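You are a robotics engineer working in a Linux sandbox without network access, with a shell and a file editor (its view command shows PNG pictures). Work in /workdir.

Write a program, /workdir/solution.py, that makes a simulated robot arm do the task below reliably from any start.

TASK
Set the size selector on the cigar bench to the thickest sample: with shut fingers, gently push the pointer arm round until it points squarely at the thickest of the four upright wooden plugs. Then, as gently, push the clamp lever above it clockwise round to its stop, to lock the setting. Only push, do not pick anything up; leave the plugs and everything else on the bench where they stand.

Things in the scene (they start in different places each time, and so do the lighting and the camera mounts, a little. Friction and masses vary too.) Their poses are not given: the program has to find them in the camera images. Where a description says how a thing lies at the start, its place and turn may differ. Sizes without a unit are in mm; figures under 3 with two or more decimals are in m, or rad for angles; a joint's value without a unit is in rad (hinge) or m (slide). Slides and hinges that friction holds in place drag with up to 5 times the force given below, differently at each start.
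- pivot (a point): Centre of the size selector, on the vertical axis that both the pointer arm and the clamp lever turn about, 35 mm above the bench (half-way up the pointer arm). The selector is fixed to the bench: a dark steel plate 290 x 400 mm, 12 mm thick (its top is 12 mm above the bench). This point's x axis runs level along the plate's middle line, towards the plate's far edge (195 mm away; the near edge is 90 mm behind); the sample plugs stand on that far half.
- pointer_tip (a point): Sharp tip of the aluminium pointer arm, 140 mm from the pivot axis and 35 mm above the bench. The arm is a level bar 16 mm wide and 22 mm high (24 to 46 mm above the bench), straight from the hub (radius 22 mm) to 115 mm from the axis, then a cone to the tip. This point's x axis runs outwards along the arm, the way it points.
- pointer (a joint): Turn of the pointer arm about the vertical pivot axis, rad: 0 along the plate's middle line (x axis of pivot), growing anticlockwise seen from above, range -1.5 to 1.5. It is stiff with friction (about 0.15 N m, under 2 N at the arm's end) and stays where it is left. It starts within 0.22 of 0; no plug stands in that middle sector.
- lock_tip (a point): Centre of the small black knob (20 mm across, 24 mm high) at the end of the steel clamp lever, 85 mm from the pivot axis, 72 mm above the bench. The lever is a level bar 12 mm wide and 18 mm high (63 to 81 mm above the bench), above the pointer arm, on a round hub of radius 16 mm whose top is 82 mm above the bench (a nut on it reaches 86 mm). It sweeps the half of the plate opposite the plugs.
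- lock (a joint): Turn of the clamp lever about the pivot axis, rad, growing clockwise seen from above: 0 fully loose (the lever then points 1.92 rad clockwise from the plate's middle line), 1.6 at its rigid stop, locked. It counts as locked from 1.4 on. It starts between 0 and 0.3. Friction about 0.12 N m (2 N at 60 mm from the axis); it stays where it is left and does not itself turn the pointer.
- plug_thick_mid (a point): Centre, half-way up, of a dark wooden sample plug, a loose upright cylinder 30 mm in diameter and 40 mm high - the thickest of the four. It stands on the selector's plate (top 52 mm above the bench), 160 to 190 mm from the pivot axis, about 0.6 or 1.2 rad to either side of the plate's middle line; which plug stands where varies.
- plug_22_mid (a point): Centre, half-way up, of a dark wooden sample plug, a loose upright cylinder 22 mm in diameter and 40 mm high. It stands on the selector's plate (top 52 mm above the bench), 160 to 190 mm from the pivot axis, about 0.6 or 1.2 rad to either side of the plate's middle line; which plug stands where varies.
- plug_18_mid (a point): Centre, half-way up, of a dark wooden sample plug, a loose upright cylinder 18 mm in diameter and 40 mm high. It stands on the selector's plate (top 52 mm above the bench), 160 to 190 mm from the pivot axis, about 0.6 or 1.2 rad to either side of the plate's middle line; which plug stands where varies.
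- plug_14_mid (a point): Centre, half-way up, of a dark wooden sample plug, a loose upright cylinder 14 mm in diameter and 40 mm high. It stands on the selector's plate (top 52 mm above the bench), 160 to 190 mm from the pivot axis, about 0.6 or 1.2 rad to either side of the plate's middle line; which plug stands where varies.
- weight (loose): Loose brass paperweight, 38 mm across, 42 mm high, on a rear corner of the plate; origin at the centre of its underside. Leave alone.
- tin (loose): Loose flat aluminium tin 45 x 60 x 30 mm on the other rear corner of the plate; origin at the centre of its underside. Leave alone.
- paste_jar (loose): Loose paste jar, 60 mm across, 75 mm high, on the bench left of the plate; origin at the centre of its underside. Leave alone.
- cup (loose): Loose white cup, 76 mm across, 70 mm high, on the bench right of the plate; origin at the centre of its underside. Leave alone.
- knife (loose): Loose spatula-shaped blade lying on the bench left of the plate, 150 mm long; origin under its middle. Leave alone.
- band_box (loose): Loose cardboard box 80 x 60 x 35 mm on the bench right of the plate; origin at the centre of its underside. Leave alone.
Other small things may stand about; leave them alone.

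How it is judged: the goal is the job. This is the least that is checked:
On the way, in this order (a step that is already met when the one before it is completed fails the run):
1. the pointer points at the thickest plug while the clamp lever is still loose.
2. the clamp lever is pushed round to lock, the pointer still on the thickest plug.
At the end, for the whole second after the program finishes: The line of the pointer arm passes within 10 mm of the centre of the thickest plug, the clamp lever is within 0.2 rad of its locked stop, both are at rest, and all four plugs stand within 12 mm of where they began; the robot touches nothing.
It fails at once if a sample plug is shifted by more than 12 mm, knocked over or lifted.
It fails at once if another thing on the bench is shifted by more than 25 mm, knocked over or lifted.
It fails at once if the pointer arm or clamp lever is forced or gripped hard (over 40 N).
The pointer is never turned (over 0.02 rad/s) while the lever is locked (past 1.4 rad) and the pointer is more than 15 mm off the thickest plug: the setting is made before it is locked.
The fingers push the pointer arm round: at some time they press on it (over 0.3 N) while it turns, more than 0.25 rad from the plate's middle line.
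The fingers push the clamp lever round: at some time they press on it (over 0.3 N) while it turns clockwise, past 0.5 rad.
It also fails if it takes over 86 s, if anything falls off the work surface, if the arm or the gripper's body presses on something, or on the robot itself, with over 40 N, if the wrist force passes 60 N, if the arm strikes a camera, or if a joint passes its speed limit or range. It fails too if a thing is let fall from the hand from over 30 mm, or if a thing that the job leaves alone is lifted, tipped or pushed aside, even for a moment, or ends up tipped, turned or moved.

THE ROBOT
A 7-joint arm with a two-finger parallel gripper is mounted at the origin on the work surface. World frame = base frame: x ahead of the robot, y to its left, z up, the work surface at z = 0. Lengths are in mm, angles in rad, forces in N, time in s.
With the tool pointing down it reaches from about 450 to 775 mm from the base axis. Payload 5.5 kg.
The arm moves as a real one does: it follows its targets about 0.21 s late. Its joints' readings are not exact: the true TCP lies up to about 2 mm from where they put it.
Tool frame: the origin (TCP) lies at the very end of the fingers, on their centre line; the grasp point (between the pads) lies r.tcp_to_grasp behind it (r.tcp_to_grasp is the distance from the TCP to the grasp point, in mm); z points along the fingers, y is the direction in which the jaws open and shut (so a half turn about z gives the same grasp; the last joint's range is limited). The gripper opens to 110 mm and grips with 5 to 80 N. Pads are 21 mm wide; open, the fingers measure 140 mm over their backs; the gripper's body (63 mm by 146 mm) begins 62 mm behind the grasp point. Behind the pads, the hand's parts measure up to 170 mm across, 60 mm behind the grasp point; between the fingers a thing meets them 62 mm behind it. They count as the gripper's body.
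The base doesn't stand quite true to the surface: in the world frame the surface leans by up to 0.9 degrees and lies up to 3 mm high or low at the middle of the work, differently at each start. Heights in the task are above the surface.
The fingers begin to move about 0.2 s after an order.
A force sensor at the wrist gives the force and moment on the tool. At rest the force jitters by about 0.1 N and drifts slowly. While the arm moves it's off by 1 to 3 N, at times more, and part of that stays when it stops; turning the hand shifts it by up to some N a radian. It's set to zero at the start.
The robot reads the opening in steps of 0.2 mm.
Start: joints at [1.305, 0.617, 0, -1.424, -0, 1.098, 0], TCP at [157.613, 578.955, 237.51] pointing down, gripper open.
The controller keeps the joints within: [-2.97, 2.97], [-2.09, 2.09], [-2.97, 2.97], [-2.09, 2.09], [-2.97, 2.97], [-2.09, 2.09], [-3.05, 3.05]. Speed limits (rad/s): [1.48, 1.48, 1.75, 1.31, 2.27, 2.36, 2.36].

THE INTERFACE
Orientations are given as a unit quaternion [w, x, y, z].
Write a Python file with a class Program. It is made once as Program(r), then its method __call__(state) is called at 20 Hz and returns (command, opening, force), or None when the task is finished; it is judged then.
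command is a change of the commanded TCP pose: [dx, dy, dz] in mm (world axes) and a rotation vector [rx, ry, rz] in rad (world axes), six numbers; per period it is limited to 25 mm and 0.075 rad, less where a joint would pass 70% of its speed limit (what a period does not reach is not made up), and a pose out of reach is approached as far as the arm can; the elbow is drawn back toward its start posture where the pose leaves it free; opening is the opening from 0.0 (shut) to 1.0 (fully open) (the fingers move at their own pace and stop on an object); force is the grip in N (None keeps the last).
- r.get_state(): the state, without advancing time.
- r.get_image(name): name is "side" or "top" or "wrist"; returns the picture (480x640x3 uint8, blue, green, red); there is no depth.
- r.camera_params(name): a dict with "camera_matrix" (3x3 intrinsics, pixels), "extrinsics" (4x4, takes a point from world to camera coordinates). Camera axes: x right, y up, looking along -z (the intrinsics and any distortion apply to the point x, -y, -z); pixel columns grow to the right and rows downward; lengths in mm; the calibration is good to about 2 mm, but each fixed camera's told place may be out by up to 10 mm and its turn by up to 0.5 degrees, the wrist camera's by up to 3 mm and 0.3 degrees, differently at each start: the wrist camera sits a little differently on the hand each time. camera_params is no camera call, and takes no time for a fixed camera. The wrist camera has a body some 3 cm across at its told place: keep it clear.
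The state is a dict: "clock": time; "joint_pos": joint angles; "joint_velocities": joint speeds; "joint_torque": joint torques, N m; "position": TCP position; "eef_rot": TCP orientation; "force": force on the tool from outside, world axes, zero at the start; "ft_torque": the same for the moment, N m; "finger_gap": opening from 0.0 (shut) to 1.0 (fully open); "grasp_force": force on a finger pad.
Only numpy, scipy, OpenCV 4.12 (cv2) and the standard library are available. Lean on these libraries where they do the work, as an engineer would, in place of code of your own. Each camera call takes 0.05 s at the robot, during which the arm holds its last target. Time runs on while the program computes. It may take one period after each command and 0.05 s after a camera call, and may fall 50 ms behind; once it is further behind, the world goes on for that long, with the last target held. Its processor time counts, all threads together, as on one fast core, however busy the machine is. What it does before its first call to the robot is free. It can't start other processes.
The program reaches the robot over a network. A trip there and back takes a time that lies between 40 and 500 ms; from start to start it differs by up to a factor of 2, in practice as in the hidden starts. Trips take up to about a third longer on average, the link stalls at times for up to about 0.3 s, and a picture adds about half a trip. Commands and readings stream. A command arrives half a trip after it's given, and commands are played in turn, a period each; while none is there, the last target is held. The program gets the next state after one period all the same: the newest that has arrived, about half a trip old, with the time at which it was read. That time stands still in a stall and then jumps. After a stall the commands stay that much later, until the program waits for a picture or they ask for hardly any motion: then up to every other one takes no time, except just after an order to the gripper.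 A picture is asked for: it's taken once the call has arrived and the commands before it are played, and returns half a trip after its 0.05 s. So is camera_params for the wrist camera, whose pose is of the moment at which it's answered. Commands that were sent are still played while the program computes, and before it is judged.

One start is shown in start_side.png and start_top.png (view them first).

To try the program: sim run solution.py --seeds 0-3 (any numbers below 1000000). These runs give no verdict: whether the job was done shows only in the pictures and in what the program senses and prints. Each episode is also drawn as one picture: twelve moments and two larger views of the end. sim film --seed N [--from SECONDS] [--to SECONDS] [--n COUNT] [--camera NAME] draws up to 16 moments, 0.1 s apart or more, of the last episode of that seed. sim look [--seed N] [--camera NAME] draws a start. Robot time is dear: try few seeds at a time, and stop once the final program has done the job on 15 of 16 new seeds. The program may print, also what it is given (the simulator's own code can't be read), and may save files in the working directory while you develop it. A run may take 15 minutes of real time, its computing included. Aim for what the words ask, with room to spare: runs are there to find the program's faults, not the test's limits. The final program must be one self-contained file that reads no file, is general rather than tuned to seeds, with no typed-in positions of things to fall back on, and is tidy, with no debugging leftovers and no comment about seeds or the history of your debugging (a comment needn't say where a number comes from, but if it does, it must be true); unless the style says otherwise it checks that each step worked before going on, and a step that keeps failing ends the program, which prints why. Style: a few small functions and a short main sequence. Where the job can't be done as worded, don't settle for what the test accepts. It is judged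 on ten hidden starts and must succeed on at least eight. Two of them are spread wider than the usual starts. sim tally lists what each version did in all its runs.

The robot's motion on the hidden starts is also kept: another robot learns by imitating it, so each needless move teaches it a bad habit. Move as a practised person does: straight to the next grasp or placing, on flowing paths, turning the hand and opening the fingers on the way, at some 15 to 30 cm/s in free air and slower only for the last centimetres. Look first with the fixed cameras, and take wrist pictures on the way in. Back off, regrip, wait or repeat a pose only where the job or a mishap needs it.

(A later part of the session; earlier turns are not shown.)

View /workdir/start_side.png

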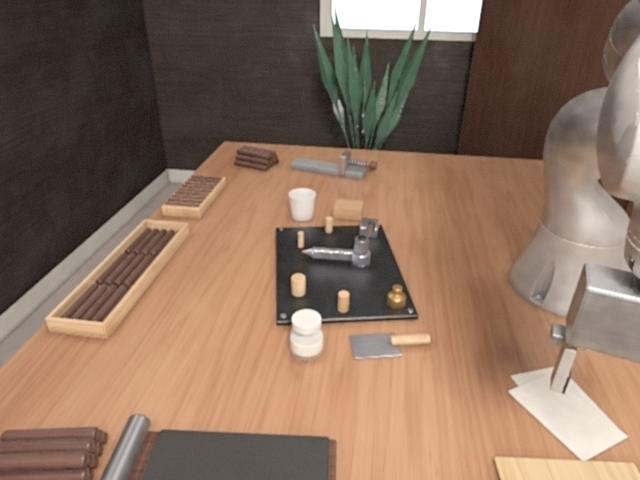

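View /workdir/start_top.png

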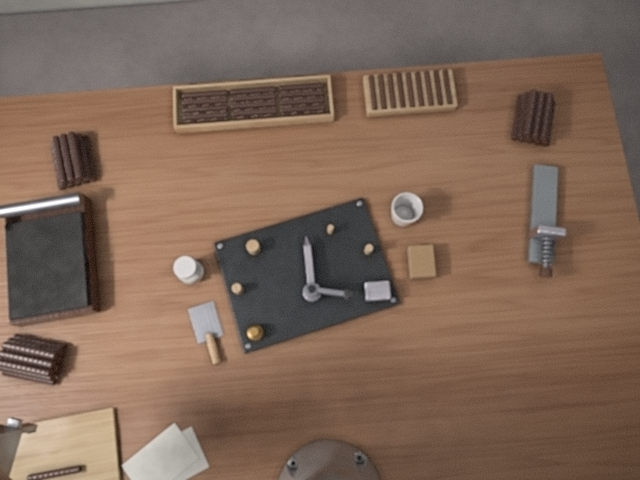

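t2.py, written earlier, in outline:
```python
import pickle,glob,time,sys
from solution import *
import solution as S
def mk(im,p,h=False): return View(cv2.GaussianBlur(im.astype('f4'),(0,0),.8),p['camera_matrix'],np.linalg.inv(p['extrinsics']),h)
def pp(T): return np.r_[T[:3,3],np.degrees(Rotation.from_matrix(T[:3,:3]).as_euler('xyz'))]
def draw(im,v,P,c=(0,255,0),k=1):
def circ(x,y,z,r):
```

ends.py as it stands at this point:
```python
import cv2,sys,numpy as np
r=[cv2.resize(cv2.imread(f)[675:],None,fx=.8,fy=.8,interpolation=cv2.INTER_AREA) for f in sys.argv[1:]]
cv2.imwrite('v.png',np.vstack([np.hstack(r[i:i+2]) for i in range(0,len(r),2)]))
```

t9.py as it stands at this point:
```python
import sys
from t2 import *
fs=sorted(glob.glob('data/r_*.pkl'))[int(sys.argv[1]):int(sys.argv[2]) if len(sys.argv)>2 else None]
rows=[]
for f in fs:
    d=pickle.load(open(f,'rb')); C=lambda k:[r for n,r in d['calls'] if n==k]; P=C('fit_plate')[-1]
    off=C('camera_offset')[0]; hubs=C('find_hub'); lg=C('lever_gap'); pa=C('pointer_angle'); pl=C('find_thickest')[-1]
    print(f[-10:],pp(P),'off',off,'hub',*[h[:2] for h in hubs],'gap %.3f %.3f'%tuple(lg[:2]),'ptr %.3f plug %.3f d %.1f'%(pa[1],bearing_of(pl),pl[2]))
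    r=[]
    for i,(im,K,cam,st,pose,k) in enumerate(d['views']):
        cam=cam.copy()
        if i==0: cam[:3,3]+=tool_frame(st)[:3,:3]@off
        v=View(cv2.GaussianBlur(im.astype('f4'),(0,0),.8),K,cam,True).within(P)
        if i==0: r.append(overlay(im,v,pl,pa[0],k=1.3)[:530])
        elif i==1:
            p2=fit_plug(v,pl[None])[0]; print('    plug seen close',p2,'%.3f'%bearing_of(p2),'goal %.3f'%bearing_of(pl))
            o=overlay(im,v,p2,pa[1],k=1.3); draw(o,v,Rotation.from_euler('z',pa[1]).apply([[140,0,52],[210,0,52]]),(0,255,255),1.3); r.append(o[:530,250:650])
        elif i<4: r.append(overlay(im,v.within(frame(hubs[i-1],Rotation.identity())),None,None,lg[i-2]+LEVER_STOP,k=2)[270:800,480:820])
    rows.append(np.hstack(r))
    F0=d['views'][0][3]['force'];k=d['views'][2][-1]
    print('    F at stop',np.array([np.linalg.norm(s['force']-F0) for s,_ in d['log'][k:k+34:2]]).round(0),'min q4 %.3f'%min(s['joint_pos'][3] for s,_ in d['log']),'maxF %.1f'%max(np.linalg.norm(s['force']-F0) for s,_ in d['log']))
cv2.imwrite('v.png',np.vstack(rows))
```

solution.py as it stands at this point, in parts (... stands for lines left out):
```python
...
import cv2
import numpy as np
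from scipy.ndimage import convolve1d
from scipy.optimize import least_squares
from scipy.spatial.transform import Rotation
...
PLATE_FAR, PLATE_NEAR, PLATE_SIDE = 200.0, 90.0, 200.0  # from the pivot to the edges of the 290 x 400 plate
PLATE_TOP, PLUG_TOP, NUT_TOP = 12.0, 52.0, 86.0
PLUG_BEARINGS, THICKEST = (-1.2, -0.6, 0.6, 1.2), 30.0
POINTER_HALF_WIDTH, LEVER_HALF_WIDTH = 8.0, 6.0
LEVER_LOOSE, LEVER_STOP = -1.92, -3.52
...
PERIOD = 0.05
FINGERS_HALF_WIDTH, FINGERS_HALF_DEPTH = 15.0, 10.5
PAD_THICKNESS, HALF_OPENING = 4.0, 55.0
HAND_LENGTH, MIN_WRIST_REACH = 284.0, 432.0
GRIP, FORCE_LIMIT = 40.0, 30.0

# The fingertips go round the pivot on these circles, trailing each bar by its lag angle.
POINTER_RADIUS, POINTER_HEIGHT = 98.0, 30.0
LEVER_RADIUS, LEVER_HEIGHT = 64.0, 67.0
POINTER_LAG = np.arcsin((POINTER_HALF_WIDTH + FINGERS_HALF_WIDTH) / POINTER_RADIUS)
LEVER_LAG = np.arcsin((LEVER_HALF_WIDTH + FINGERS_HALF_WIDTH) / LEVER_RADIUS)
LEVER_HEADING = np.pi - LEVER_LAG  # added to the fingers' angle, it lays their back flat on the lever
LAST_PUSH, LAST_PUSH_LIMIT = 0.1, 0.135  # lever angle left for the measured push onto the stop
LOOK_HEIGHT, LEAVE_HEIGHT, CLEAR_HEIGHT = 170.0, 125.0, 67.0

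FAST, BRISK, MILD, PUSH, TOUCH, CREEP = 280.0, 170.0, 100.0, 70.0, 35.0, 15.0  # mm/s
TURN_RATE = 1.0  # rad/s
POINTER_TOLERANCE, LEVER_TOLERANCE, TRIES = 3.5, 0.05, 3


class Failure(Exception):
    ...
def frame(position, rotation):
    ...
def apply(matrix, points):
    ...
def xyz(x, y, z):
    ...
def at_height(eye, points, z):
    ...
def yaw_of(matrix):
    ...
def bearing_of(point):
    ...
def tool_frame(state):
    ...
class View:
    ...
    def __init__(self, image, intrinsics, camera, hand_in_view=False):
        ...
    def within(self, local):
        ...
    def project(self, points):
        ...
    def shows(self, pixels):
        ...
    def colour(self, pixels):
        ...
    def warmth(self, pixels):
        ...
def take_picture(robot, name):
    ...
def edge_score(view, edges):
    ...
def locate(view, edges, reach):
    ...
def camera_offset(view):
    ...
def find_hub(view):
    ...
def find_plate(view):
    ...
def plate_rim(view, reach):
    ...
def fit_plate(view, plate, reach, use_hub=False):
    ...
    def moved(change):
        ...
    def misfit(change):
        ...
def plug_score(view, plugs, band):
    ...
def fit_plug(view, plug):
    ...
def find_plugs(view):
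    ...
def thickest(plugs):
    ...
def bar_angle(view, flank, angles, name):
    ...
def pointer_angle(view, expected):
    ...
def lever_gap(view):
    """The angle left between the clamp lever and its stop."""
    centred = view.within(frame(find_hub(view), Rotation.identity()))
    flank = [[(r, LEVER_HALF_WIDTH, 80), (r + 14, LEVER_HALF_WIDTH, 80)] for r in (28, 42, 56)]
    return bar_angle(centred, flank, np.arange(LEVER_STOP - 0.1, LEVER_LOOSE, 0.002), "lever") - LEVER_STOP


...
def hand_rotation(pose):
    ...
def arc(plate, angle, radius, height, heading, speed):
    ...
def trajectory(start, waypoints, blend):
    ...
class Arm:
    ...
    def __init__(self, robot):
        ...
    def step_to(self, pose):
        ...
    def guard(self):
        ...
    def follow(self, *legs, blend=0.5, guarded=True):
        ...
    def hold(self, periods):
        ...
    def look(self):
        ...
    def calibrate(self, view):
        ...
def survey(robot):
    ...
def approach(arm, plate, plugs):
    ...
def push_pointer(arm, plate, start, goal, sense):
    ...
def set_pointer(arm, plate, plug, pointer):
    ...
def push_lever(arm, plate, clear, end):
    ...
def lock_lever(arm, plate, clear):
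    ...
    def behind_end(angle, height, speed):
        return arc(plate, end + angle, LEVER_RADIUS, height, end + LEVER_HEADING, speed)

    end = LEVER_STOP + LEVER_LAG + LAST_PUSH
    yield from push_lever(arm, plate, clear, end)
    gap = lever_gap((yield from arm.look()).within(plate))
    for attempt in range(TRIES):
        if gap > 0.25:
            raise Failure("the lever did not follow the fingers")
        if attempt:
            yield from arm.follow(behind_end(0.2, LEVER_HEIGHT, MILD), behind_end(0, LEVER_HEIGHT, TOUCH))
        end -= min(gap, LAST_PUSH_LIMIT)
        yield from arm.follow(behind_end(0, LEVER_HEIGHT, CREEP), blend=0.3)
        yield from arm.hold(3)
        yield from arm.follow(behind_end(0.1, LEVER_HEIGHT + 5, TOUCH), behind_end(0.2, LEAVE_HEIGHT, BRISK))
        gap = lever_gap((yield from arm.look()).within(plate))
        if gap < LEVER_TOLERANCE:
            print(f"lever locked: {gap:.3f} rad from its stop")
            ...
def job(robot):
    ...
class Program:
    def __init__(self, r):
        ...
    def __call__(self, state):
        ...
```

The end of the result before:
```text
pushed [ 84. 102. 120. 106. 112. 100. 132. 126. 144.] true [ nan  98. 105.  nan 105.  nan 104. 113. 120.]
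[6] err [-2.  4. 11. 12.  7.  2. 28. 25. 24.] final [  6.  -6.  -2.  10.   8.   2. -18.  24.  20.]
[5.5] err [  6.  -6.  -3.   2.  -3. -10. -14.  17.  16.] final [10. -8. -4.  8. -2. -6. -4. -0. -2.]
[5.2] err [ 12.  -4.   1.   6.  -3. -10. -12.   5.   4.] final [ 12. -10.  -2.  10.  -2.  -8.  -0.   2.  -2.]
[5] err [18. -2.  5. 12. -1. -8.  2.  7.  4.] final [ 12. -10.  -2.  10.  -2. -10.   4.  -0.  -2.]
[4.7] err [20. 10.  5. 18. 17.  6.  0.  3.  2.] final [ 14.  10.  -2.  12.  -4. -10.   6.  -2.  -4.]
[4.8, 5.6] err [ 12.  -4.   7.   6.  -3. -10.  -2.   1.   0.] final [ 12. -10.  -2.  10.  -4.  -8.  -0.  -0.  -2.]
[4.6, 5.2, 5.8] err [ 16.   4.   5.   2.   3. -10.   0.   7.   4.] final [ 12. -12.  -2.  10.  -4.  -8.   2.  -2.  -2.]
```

```bash
cd /workdir; python3 - <<'E'
s=open('solution.py').read()
s=s.replace('''    flank = [[(r, LEVER_HALF_WIDTH, 80), (r + 14, LEVER_HALF_WIDTH, 80)] for r in (28, 42, 56)]
''','''    bevel = (LEVER_HALF_WIDTH - 1.2, LEVER_HALF_WIDTH - 0.4)
    flank = [[(r, y, 81), (r + 14, y, 81)] for r in (28, 42, 56) for y in bevel]
''')
s=s.replace('"""The angle left between the clamp lever and its stop."""','"""The angle left between the clamp lever and its stop, from its hub and its bevelled top edges."""')
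s=s.replace("min(gap, LAST_PUSH_LIMIT)","min(gap + SEATING, LAST_PUSH_LIMIT)")
s=s.replace("LOOK_HEIGHT, LEAVE_HEIGHT,","SEATING = 0.003  # overtravel that seats the lever lightly on the stop\nLOOK_HEIGHT, LEAVE_HEIGHT,")
s=s.replace("{gap:.3f} rad from","{abs(gap):.3f} rad from")
open('solution.py','w').write(s)
E
awk 'length>120' solution.py; sim run solution.py --seeds 200-207 | grep -v -e drawn -e printed
```

```text
seed 200: ran (17.03 s, 0.06 s of it while the program computed)
  peaks (forces smoothed over 0.04 s; joint_speed as a share of its limit): {'wrist_N': 13.64, 'joint_speed': 0.42}
    pointer set: 2.3 mm off the centre of the thickest plug
    lever locked: 0.002 rad from its stop
seed 201: ran (16.04 s)
  peaks (forces smoothed over 0.04 s; joint_speed as a share of its limit): {'wrist_N': 27.68, 'joint_speed': 0.34}
    pointer set: 0.2 mm off the centre of the thickest plug
    lever locked: 0.002 rad from its stop
seed 202: ran (15.95 s)
  peaks (forces smoothed over 0.04 s; joint_speed as a share of its limit): {'wrist_N': 14.67, 'joint_speed': 0.35}
    pointer set: 1.8 mm off the centre of the thickest plug
    lever locked: 0.010 rad from its stop
seed 203: ran (16.02 s, 0.06 s of it while the program computed)
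  peaks (forces smoothed over 0.04 s; joint_speed as a share of its limit): {'wrist_N': 9.49, 'joint_speed': 0.4}
    pointer set: 0.5 mm off the centre of the thickest plug
    lever locked: 0.004 rad from its stop
seed 204: ran (17.09 s, 0.06 s of it while the program computed)
  peaks (forces smoothed over 0.04 s; joint_speed as a share of its limit): {'wrist_N': 10.71, 'joint_speed': 0.39}
    pointer set: 0.5 mm off the centre of the thickest plug
    lever locked: 0.004 rad from its stop
seed 205: ran (16.08 s, 0.06 s of it while the program computed)
  peaks (forces smoothed over 0.04 s; joint_speed as a share of its limit): {'wrist_N': 10.72, 'joint_speed': 0.41}
    pointer set: 1.2 mm off the centre of the thickest plug
    lever locked: 0.004 rad from its stop
seed 206: ran (16.27 s)
  peaks (forces smoothed over 0.04 s; joint_speed as a share of its limit): {'wrist_N': 13.37, 'joint_speed': 0.37}
    pointer set: 1.4 mm off the centre of the thickest plug
    lever locked: 0.004 rad from its stop
seed 207: ran (16.72 s)
  peaks (forces smoothed over 0.04 s; joint_speed as a share of its limit): {'wrist_N': 11.29, 'joint_speed': 0.44}
    pointer set: 1.2 mm off the centre of the thickest plug
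    lever locked: 0.006 rad from its stop
8 run
```

```bash
cd /workdir; cat solution.py tail.py > dev.py; sim run dev.py --seeds 201 | grep -v drawn; sed -i "s/'find_thickest'/'thickest'/" t9.py; python3 t9.py -1; python3 - <<'E'
from t2 import *
d=pickle.load(open(sorted(glob.glob('data/r_*.pkl'))[-1],'rb')); P=[r for n,r in d['calls'] if n=='fit_plate'][-1]; F0=d['views'][0][3]['force']
for st,pose in d['log'][d['views'][0][-1]+16::3]:
    a=apply(np.linalg.inv(P),st['position']);an=np.arctan2(a[1],a[0]);F=P[:3,:3].T@(st['force']-F0)
    print('%.2f ang %.3f r %.1f z %.1f Ft %.1f Fr %.1f Fz %.1f'%(st['clock'],an,np.hypot(*a[:2]),a[2],-F[0]*np.sin(an)+F[1]*np.cos(an),F[0]*np.cos(an)+F[1]*np.sin(an),F[2]))
E
```

View /workdir/v.png

```text
seed 201: ran (16.17 s, 0.16 s of it while the program computed)
  peaks (forces smoothed over 0.04 s; joint_speed as a share of its limit): {'wrist_N': 25.35, 'joint_speed': 0.33}
  printed:
    pointer set: 0.4 mm off the centre of the thickest plug
    lever locked: 0.002 rad from its stop
    data/r_1799214404765894060.pkl
1 run
894060.pkl [511.64  30.73  -3.46   0.5   -1.4    4.03] off [-0.55 -1.1  -3.15] hub [-1.1 -4.7] [1.7  0.75] [1.9  0.55] gap 0.126 -0.002 ptr -1.183 plug -1.185 d 27.8
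5.08 ang 0.264 r 81.5 z 145.9 Ft -1.1 Fr -0.2 Fz 0.3
5.22 ang 0.281 r 86.3 z 123.6 Ft 0.4 Fr -0.1 Fz -0.2
5.38 ang 0.296 r 91.3 z 99.5 Ft -0.8 Fr -0.4 Fz -0.7
5.51 ang 0.307 r 95.0 z 79.3 Ft 0.0 Fr -0.1 Fz -0.6
5.67 ang 0.314 r 97.3 z 58.2 Ft 0.1 Fr 0.1 Fz -0.3
5.69 ang 0.314 r 97.4 z 56.3 Ft 0.2 Fr 0.6 Fz -0.2
5.96 ang 0.299 r 97.8 z 35.5 Ft -0.3 Fr 0.0 Fz -0.7
6.12 ang 0.290 r 97.9 z 32.1 Ft 0.6 Fr -0.3 Fz 0.4
6.28 ang 0.262 r 97.9 z 30.7 Ft 0.3 Fr -0.3 Fz 0.1
6.41 ang 0.215 r 97.8 z 30.2 Ft -0.6 Fr 0.5 Fz -0.1
6.57 ang 0.141 r 97.7 z 30.1 Ft 8.0 Fr -1.1 Fz 2.0
6.72 ang 0.039 r 97.5 z 30.0 Ft 8.1 Fr -1.2 Fz 2.6
6.88 ang -0.065 r 97.4 z 30.0 Ft 8.0 Fr -0.3 Fz 1.0
7.03 ang -0.172 r 97.5 z 30.1 Ft 7.0 Fr -0.0 Fz 0.4
7.17 ang -0.273 r 97.4 z 30.0 Ft 7.6 Fr -0.5 Fz 1.0
7.33 ang -0.386 r 97.4 z 30.1 Ft 8.5 Fr -1.9 Fz 0.8
7.47 ang -0.493 r 97.4 z 30.1 Ft 7.2 Fr -1.8 Fz 3.0
7.61 ang -0.588 r 97.4 z 30.1 Ft 6.9 Fr -1.0 Fz 4.1
7.76 ang -0.695 r 97.3 z 30.2 Ft 7.6 Fr -1.8 Fz 5.8
7.92 ang -0.810 r 97.4 z 30.2 Ft 6.9 Fr -2.2 Fz 6.1
8.59 ang -0.940 r 97.7 z 30.2 Ft 7.0 Fr -3.4 Fz 4.0
8.74 ang -0.941 r 97.8 z 30.2 Ft 6.4 Fr -3.1 Fz 3.8
8.89 ang -0.941 r 97.7 z 30.2 Ft 6.7 Fr -3.3 Fz 3.8
9.04 ang -0.941 r 97.7 z 30.5 Ft 5.9 Fr 0.2 Fz -6.9
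9.18 ang -0.938 r 97.9 z 33.8 Ft -2.5 Fr 0.6 Fz -0.8
9.34 ang -0.912 r 97.8 z 43.6 Ft -1.2 Fr 0.2 Fz -0.6
9.49 ang -0.901 r 96.3 z 55.2 Ft -0.5 Fr 1.7 Fz -0.7
9.63 ang -0.964 r 90.0 z 62.7 Ft -1.9 Fr 1.0 Fz -0.3
9.78 ang -1.126 r 78.2 z 65.8 Ft -4.3 Fr 0.5 Fz 0.9
9.94 ang -1.348 r 68.1 z 66.7 Ft -1.1 Fr 1.6 Fz 0.8
10.09 ang -1.547 r 64.4 z 66.9 Ft 1.0 Fr 1.4 Fz -0.2
10.23 ang -1.714 r 63.5 z 66.9 Ft 0.1 Fr 2.3 Fz 0.2
10.39 ang -1.875 r 62.8 z 67.2 Ft 10.1 Fr -3.3 Fz 0.3
10.54 ang -2.036 r 62.5 z 67.3 Ft 15.6 Fr -7.4 Fz -2.5
10.69 ang -2.196 r 62.2 z 67.4 Ft 16.4 Fr -6.1 Fz 0.4
10.84 ang -2.363 r 62.2 z 67.4 Ft 16.0 Fr -5.6 Fz 0.6
10.99 ang -2.530 r 62.2 z 67.3 Ft 14.8 Fr -4.3 Fz 0.8
11.14 ang -2.697 r 62.2 z 67.3 Ft 13.3 Fr -5.4 Fz -0.3
11.29 ang -2.852 r 62.5 z 67.2 Ft 12.1 Fr -4.5 Fz 0.0
11.44 ang -2.971 r 62.9 z 67.2 Ft 10.2 Fr -4.3 Fz 0.7
11.59 ang -3.040 r 63.3 z 67.2 Ft 10.3 Fr -4.1 Fz -0.4
12.03 ang -3.077 r 63.5 z 67.1 Ft 10.2 Fr -4.5 Fz -0.3
12.19 ang -3.078 r 63.5 z 67.1 Ft 9.9 Fr -4.6 Fz -0.2
12.33 ang -3.078 r 63.5 z 67.1 Ft 9.8 Fr -4.7 Fz -0.3
12.48 ang -3.078 r 63.5 z 67.1 Ft 10.3 Fr -4.4 Fz -0.2
12.64 ang -3.092 r 63.5 z 67.1 Ft 10.1 Fr -3.9 Fz 0.5
12.78 ang -3.118 r 63.5 z 67.1 Ft 10.7 Fr -3.4 Fz 0.7
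12.93 ang 3.131 r 63.5 z 67.1 Ft 10.5 Fr -3.4 Fz 1.1
13.09 ang 3.098 r 63.5 z 67.1 Ft 10.5 Fr -4.2 Fz 1.0
13.24 ang 3.091 r 63.7 z 67.1 Ft 23.0 Fr -2.9 Fz 2.6
13.39 ang 3.091 r 63.8 z 67.1 Ft 25.4 Fr -2.3 Fz 3.4
13.54 ang 3.091 r 63.8 z 67.1 Ft 26.0 Fr -2.1 Fz 3.3
13.69 ang 3.093 r 63.8 z 67.3 Ft 20.9 Fr -3.1 Fz -5.9
13.84 ang 3.101 r 64.1 z 68.8 Ft -0.2 Fr -0.2 Fz -0.6
13.99 ang -3.139 r 63.9 z 75.5 Ft 0.2 Fr 0.3 Fz -1.1
14.14 ang -3.088 r 63.8 z 90.9 Ft 0.7 Fr 0.6 Fz -1.4
14.29 ang -3.046 r 63.7 z 109.1 Ft 0.9 Fr 0.7 Fz 1.2
14.43 ang -3.026 r 63.7 z 119.3 Ft 1.2 Fr -0.0 Fz 0.9
Traceback (most recent call last):
  File "/workdir/t9.py", line 16, in <module>
    p2=fit_plug(v,pl[None])[0]; print('    plug seen close',p2,'%.3f'%bearing_of(p2),'goal %.3f'%bearing_of(pl))
                                                                      ~~~~~~~~~~^^^^
  File "/workdir/solution.py", line 72, in bearing_of
    return np.arctan2(point[1], point[0])
                      ~~~~~^^^
IndexError: invalid index to scalar variable.
```

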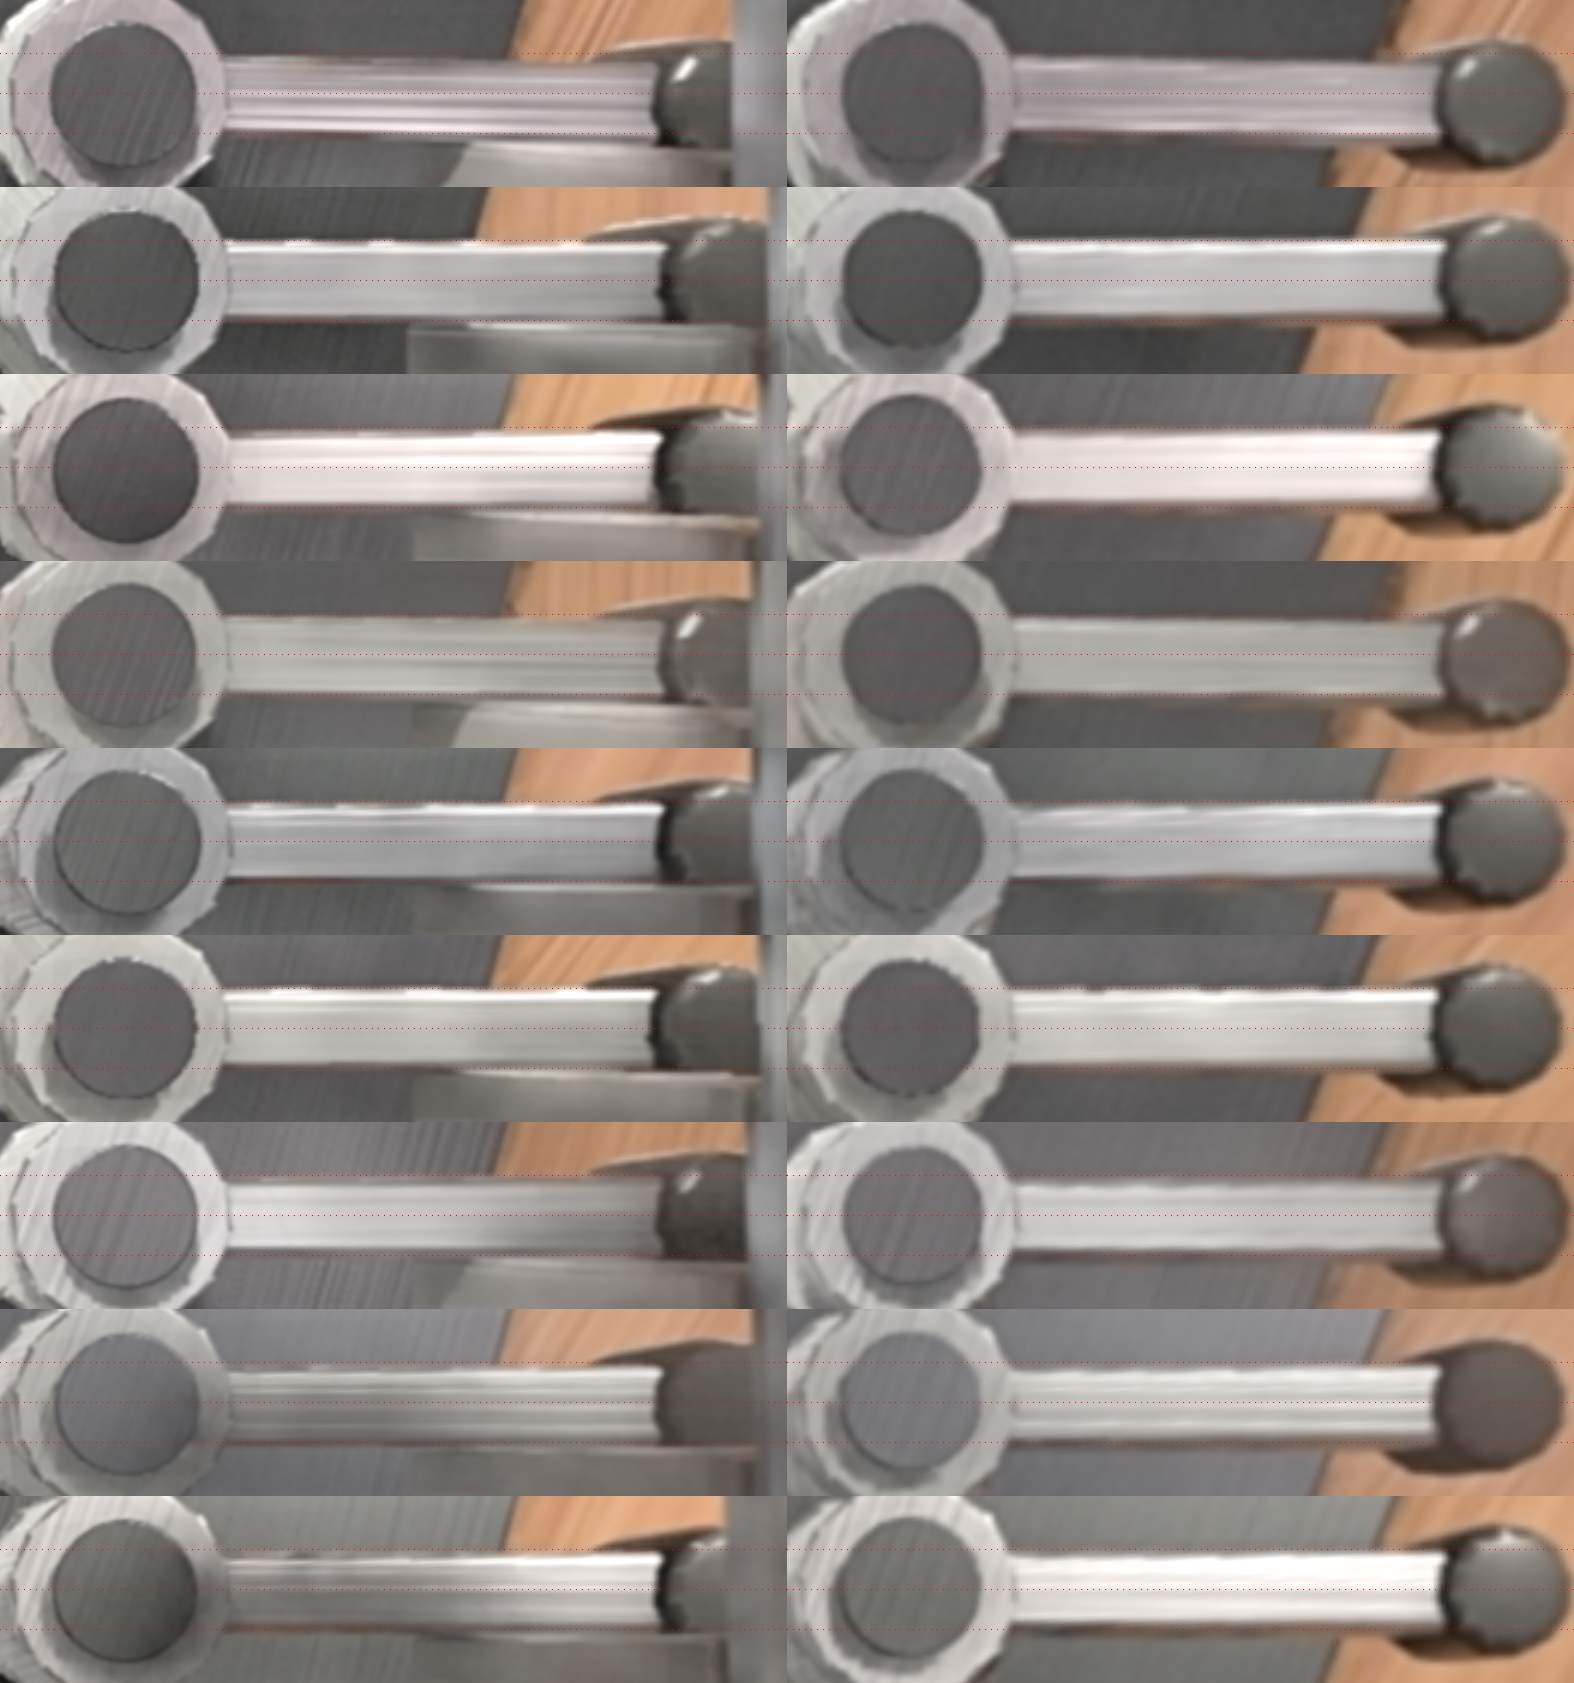

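```bash
cd /workdir; sed -i 's/LAST_PUSH_LIMIT = 0.1, 0.135/LAST_PUSH_LIMIT = 0.1, 0.12/; s/(8, 8, 0))/(10, 10, 0))/' solution.py; sim run solution.py --seeds 300-307 | grep -v -e drawn -e printed
```

```bash
cd /workdir; sim run solution.py --seeds 308-315 | grep -v -e drawn -e printed; python3 ends.py $(ls pics/film_*_30[0-7].png); cp v.png v1.png; python3 ends.py $(ls pics/film_*_30[89].png pics/film_*_31?.png); sim tally
```

```text
seed 300: ran (16.09 s)
  peaks (forces smoothed over 0.04 s; joint_speed as a share of its limit): {'wrist_N': 8.83, 'joint_speed': 0.39}
    pointer set: 0.8 mm off the centre of the thickest plug
    lever locked: 0.000 rad from its stop
seed 301: ran (15.72 s, 0.06 s of it while the program computed)
  peaks (forces smoothed over 0.04 s; joint_speed as a share of its limit): {'wrist_N': 9.05, 'joint_speed': 0.37}
    pointer set: 2.3 mm off the centre of the thickest plug
    lever locked: 0.002 rad from its stop
seed 302: ran (16.27 s, 0.06 s of it while the program computed)
  peaks (forces smoothed over 0.04 s; joint_speed as a share of its limit): {'wrist_N': 17.14, 'joint_speed': 0.38}
    pointer set: 0.9 mm off the centre of the thickest plug
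    lever locked: 0.002 rad from its stop
seed 303: ran (17.44 s, 0.12 s of it while the program computed)
  peaks (forces smoothed over 0.04 s; joint_speed as a share of its limit): {'wrist_N': 10.22, 'joint_speed': 0.36}
    pointer set: 1.2 mm off the centre of the thickest plug
    lever locked: 0.002 rad from its stop
seed 304: ran (15.87 s, 0.06 s of it while the program computed)
  peaks (forces smoothed over 0.04 s; joint_speed as a share of its limit): {'wrist_N': 12.01, 'joint_speed': 0.34}
    pointer set: 1.4 mm off the centre of the thickest plug
    lever locked: 0.006 rad from its stop
seed 305: ran (17.45 s, 0.12 s of it while the program computed)
  peaks (forces smoothed over 0.04 s; joint_speed as a share of its limit): {'wrist_N': 15.19, 'joint_speed': 0.37}
    pointer set: 0.6 mm off the centre of the thickest plug
    lever locked: 0.004 rad from its stop
seed 306: ran (16.42 s, 0.12 s of it while the program computed)
  peaks (forces smoothed over 0.04 s; joint_speed as a share of its limit): {'wrist_N': 14.97, 'joint_speed': 0.37}
    pointer set: 1.0 mm off the centre of the thickest plug
    lever locked: 0.000 rad from its stop
seed 307: ran (17.67 s, 0.05 s of it while the program computed)
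  peaks (forces smoothed over 0.04 s; joint_speed as a share of its limit): {'wrist_N': 7.64, 'joint_speed': 0.34}
    pointer set: 1.6 mm off the centre of the thickest plug
    lever locked: 0.008 rad from its stop
8 run
```

```text
seed 308: ran (17.16 s, 0.14 s of it while the program computed)
  peaks (forces smoothed over 0.04 s; joint_speed as a share of its limit): {'wrist_N': 15.05, 'joint_speed': 0.35}
    pointer set: 1.2 mm off the centre of the thickest plug
    lever locked: 0.002 rad from its stop
seed 309: ran (17.68 s, 0.13 s of it while the program computed)
  peaks (forces smoothed over 0.04 s; joint_speed as a share of its limit): {'wrist_N': 10.46, 'joint_speed': 0.41}
    pointer set: 1.3 mm off the centre of the thickest plug
    lever locked: 0.004 rad from its stop
seed 310: ran (16.85 s, 0.17 s of it while the program computed)
  peaks (forces smoothed over 0.04 s; joint_speed as a share of its limit): {'wrist_N': 11.2, 'joint_speed': 0.33}
    pointer set: 0.2 mm off the centre of the thickest plug
    lever locked: 0.002 rad from its stop
seed 311: ran (16.52 s, 0.09 s of it while the program computed)
  peaks (forces smoothed over 0.04 s; joint_speed as a share of its limit): {'wrist_N': 14.83, 'joint_speed': 0.37}
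    pointer set: 0.1 mm off the centre of the thickest plug
    lever locked: 0.004 rad from its stop
seed 312: ran (16.07 s, 0.06 s of it while the program computed)
  peaks (forces smoothed over 0.04 s; joint_speed as a share of its limit): {'wrist_N': 10.15, 'joint_speed': 0.43}
    pointer set: 0.6 mm off the centre of the thickest plug
    lever locked: 0.002 rad from its stop
seed 313: ran (17.17 s, 0.06 s of it while the program computed)
  peaks (forces smoothed over 0.04 s; joint_speed as a share of its limit): {'wrist_N': 15.65, 'joint_speed': 0.42}
    pointer set: 1.0 mm off the centre of the thickest plug
    lever locked: 0.002 rad from its stop
seed 314: ran (16.05 s, 0.06 s of it while the program computed)
  peaks (forces smoothed over 0.04 s; joint_speed as a share of its limit): {'wrist_N': 12.82, 'joint_speed': 0.41}
    pointer set: 0.5 mm off the centre of the thickest plug
    lever locked: 0.002 rad from its stop
seed 315: ran (17.29 s)
  peaks (forces smoothed over 0.04 s; joint_speed as a share of its limit): {'wrist_N': 15.11, 'joint_speed': 0.34}
    pointer set: 0.1 mm off the centre of the thickest plug
    lever locked: 0.006 rad from its stop
8 run
versions 1-2: 12 runs
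version 3, grab2.py: 3 runs, on seeds 0-2; peak wrist force 1 N, highest fall 0 mm, largest shift of a thing to be left alone 0 mm
version 4, dev.py: 3 runs, on seeds 0-2; peak wrist force 36 N, highest fall 0 mm, largest shift of a thing to be left alone 0 mm
version 5, dev.py: 4 runs, on seeds 0-3; peak wrist force 37 N, highest fall 0 mm, largest shift of a thing to be left alone 0 mm
version 6, dev.py: 4 runs, on seeds 0,3-4,7; peak wrist force 14 N, highest fall 0 mm, largest shift of a thing to be left alone 0 mm
version 7, dev.py: 6 runs, on seeds 5-6,8-11; peak wrist force 21 N, highest fall 0 mm, largest shift of a thing to be left alone 0 mm
version 8, inj_a.py: 1 runs, on seeds 1; peak wrist force 23 N, highest fall 0 mm, largest shift of a thing to be left alone 0 mm
version 9, inj_b.py: 1 runs, on seeds 2; peak wrist force 15 N, highest fall 0 mm, largest shift of a thing to be left alone 0 mm
version 10, solution.py: 8 runs, on seeds 100-107; peak wrist force 26 N, highest fall 0 mm, largest shift of a thing to be left alone 0 mm
version 11, dev.py: 3 runs, on seeds 102,104,106; peak wrist force 26 N, highest fall 0 mm, largest shift of a thing to be left alone 0 mm
version 12, solution.py: 8 runs, on seeds 200-207; peak wrist force 28 N, highest fall 0 mm, largest shift of a thing to be left alone 0 mm
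version 13, dev.py: 1 runs, on seeds 201; peak wrist force 25 N, highest fall 0 mm, largest shift of a thing to be left alone 0 mm
version 14, solution.py as it stands: 16 runs, on seeds 300-315; peak wrist force 17 N, highest fall 0 mm, largest shift of a thing to be left alone 0 mm
```

View /workdir/v1.png

View /workdir/v.png

```bash
cd /workdir; mkdir -p scratch; mv t*.py dev.py inj*.py grab*.py ends.py D.pkl data v2.png scratch/; sed -n 1,42p solution.py; grep -n -i -e seed -e debug -e pickle -e 'open(' solution.py; ls
```

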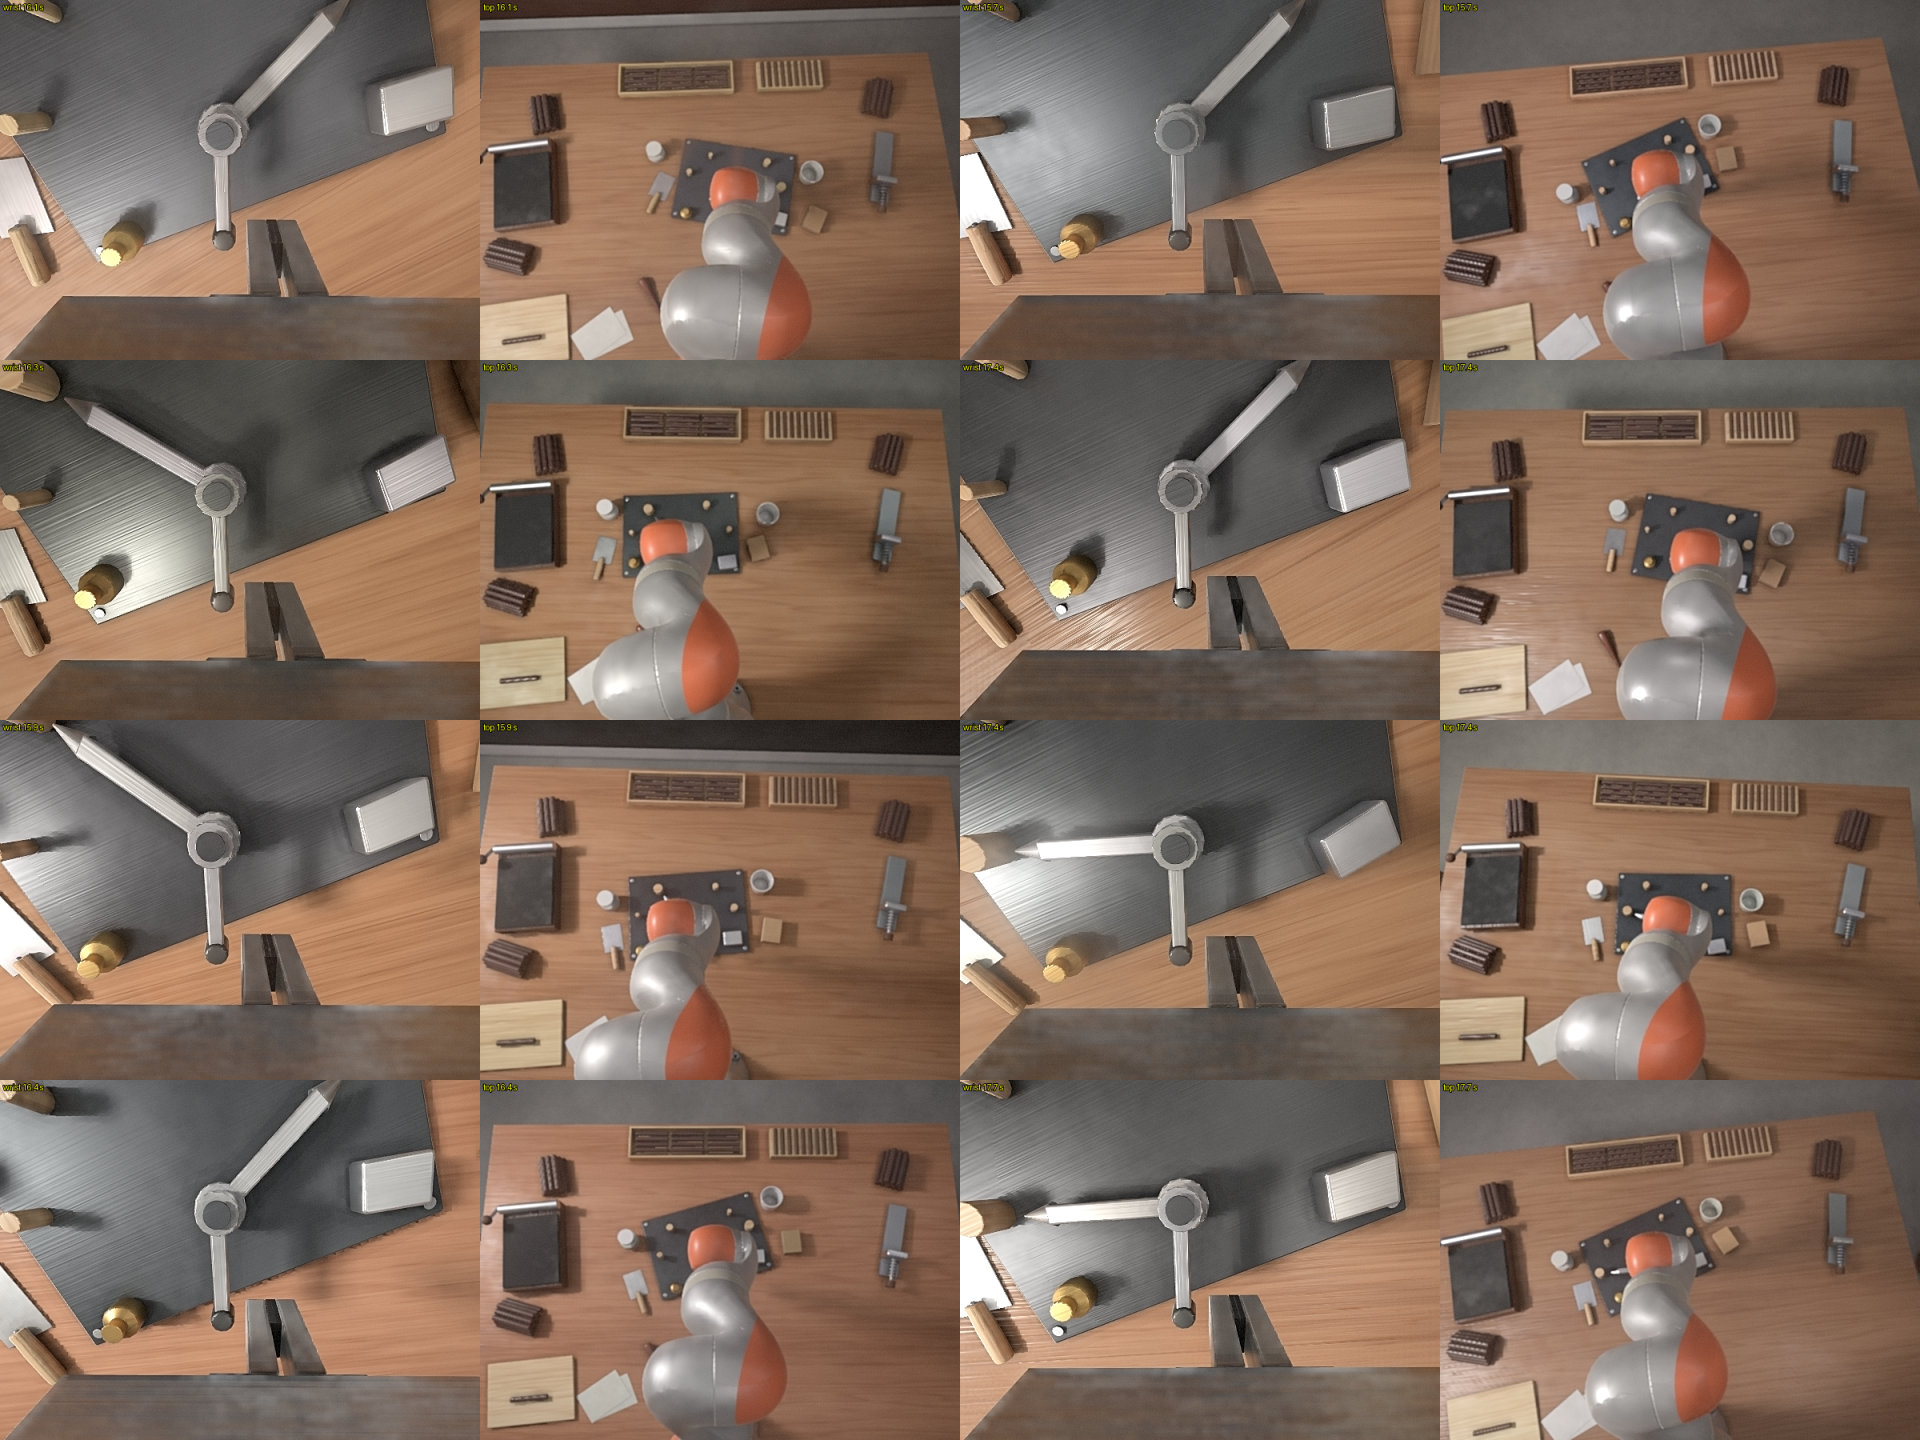

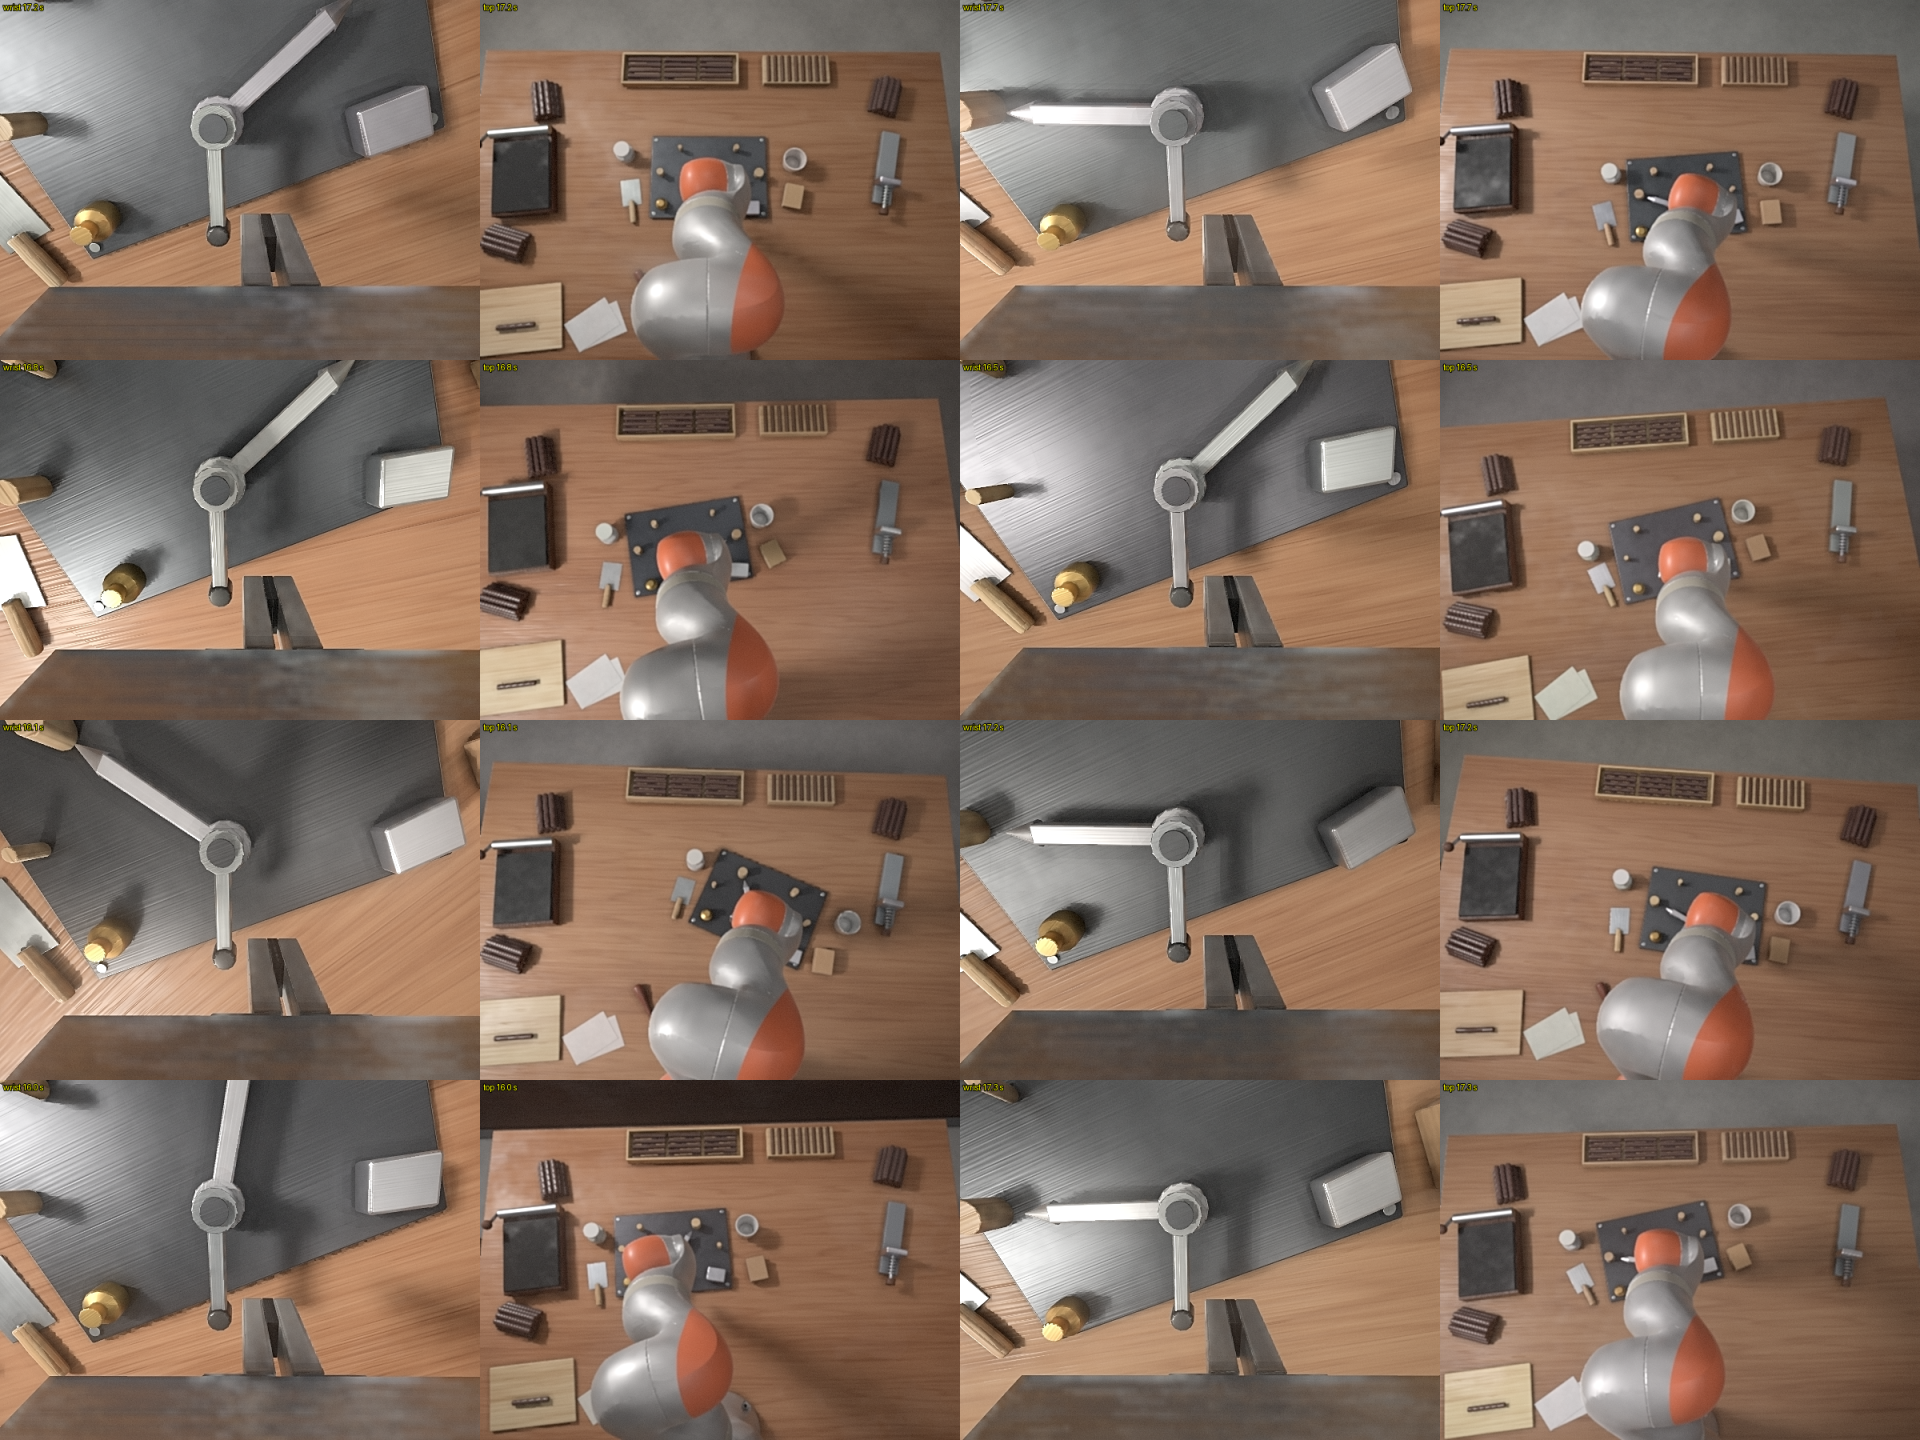

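```text
"""Point the size selector at the thickest plug, then push its clamp lever to the stop.

Lengths are in mm, angles in rad. The plate frame has its origin on the bench under the
pivot, x along the plate's middle line and z up. A hand pose is (x, y, z, heading) in the
world frame; the heading is the side of the hand on which the wrist camera sits.
"""
import cv2
import numpy as np
from scipy.ndimage import convolve1d
from scipy.optimize import least_squares
from scipy.spatial.transform import Rotation

# The selector
PLATE_FAR, PLATE_NEAR, PLATE_SIDE = 200.0, 90.0, 200.0  # from the pivot to the edges of the 290 x 400 plate
PLATE_TOP, PLUG_TOP, NUT_TOP = 12.0, 52.0, 86.0
PLUG_BEARINGS, THICKEST = (-1.2, -0.6, 0.6, 1.2), 30.0
POINTER_HALF_WIDTH, LEVER_HALF_WIDTH = 8.0, 6.0
LEVER_LOOSE, LEVER_STOP = -1.92, -3.52

# The robot
PERIOD = 0.05
FINGERS_HALF_WIDTH, FINGERS_HALF_DEPTH = 15.0, 10.5
PAD_THICKNESS, HALF_OPENING = 4.0, 55.0
HAND_LENGTH, MIN_WRIST_REACH = 284.0, 432.0
GRIP, FORCE_LIMIT = 40.0, 30.0

# The fingertips go round the pivot on these circles, trailing each bar by its lag angle.
POINTER_RADIUS, POINTER_HEIGHT = 98.0, 30.0
LEVER_RADIUS, LEVER_HEIGHT = 64.0, 67.0
POINTER_LAG = np.arcsin((POINTER_HALF_WIDTH + FINGERS_HALF_WIDTH) / POINTER_RADIUS)
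LEVER_LAG = np.arcsin((LEVER_HALF_WIDTH + FINGERS_HALF_WIDTH) / LEVER_RADIUS)
LEVER_HEADING = np.pi - LEVER_LAG  # added to the fingers' angle, it lays their back flat on the lever
LAST_PUSH, LAST_PUSH_LIMIT = 0.1, 0.12  # lever angle left for the measured push onto the stop
SEATING = 0.003  # overtravel that seats the lever lightly on the stop
LOOK_HEIGHT, LEAVE_HEIGHT, CLEAR_HEIGHT = 170.0, 125.0, 67.0

FAST, BRISK, MILD, PUSH, TOUCH, CREEP = 280.0, 170.0, 100.0, 70.0, 35.0, 15.0  # mm/s
TURN_RATE = 1.0  # rad/s
POINTER_TOLERANCE, LEVER_TOLERANCE, TRIES = 3.5, 0.05, 3


class Failure(Exception):
pics
scratch
solution.py
start_side.png
start_top.png
v.png
v1.png
```

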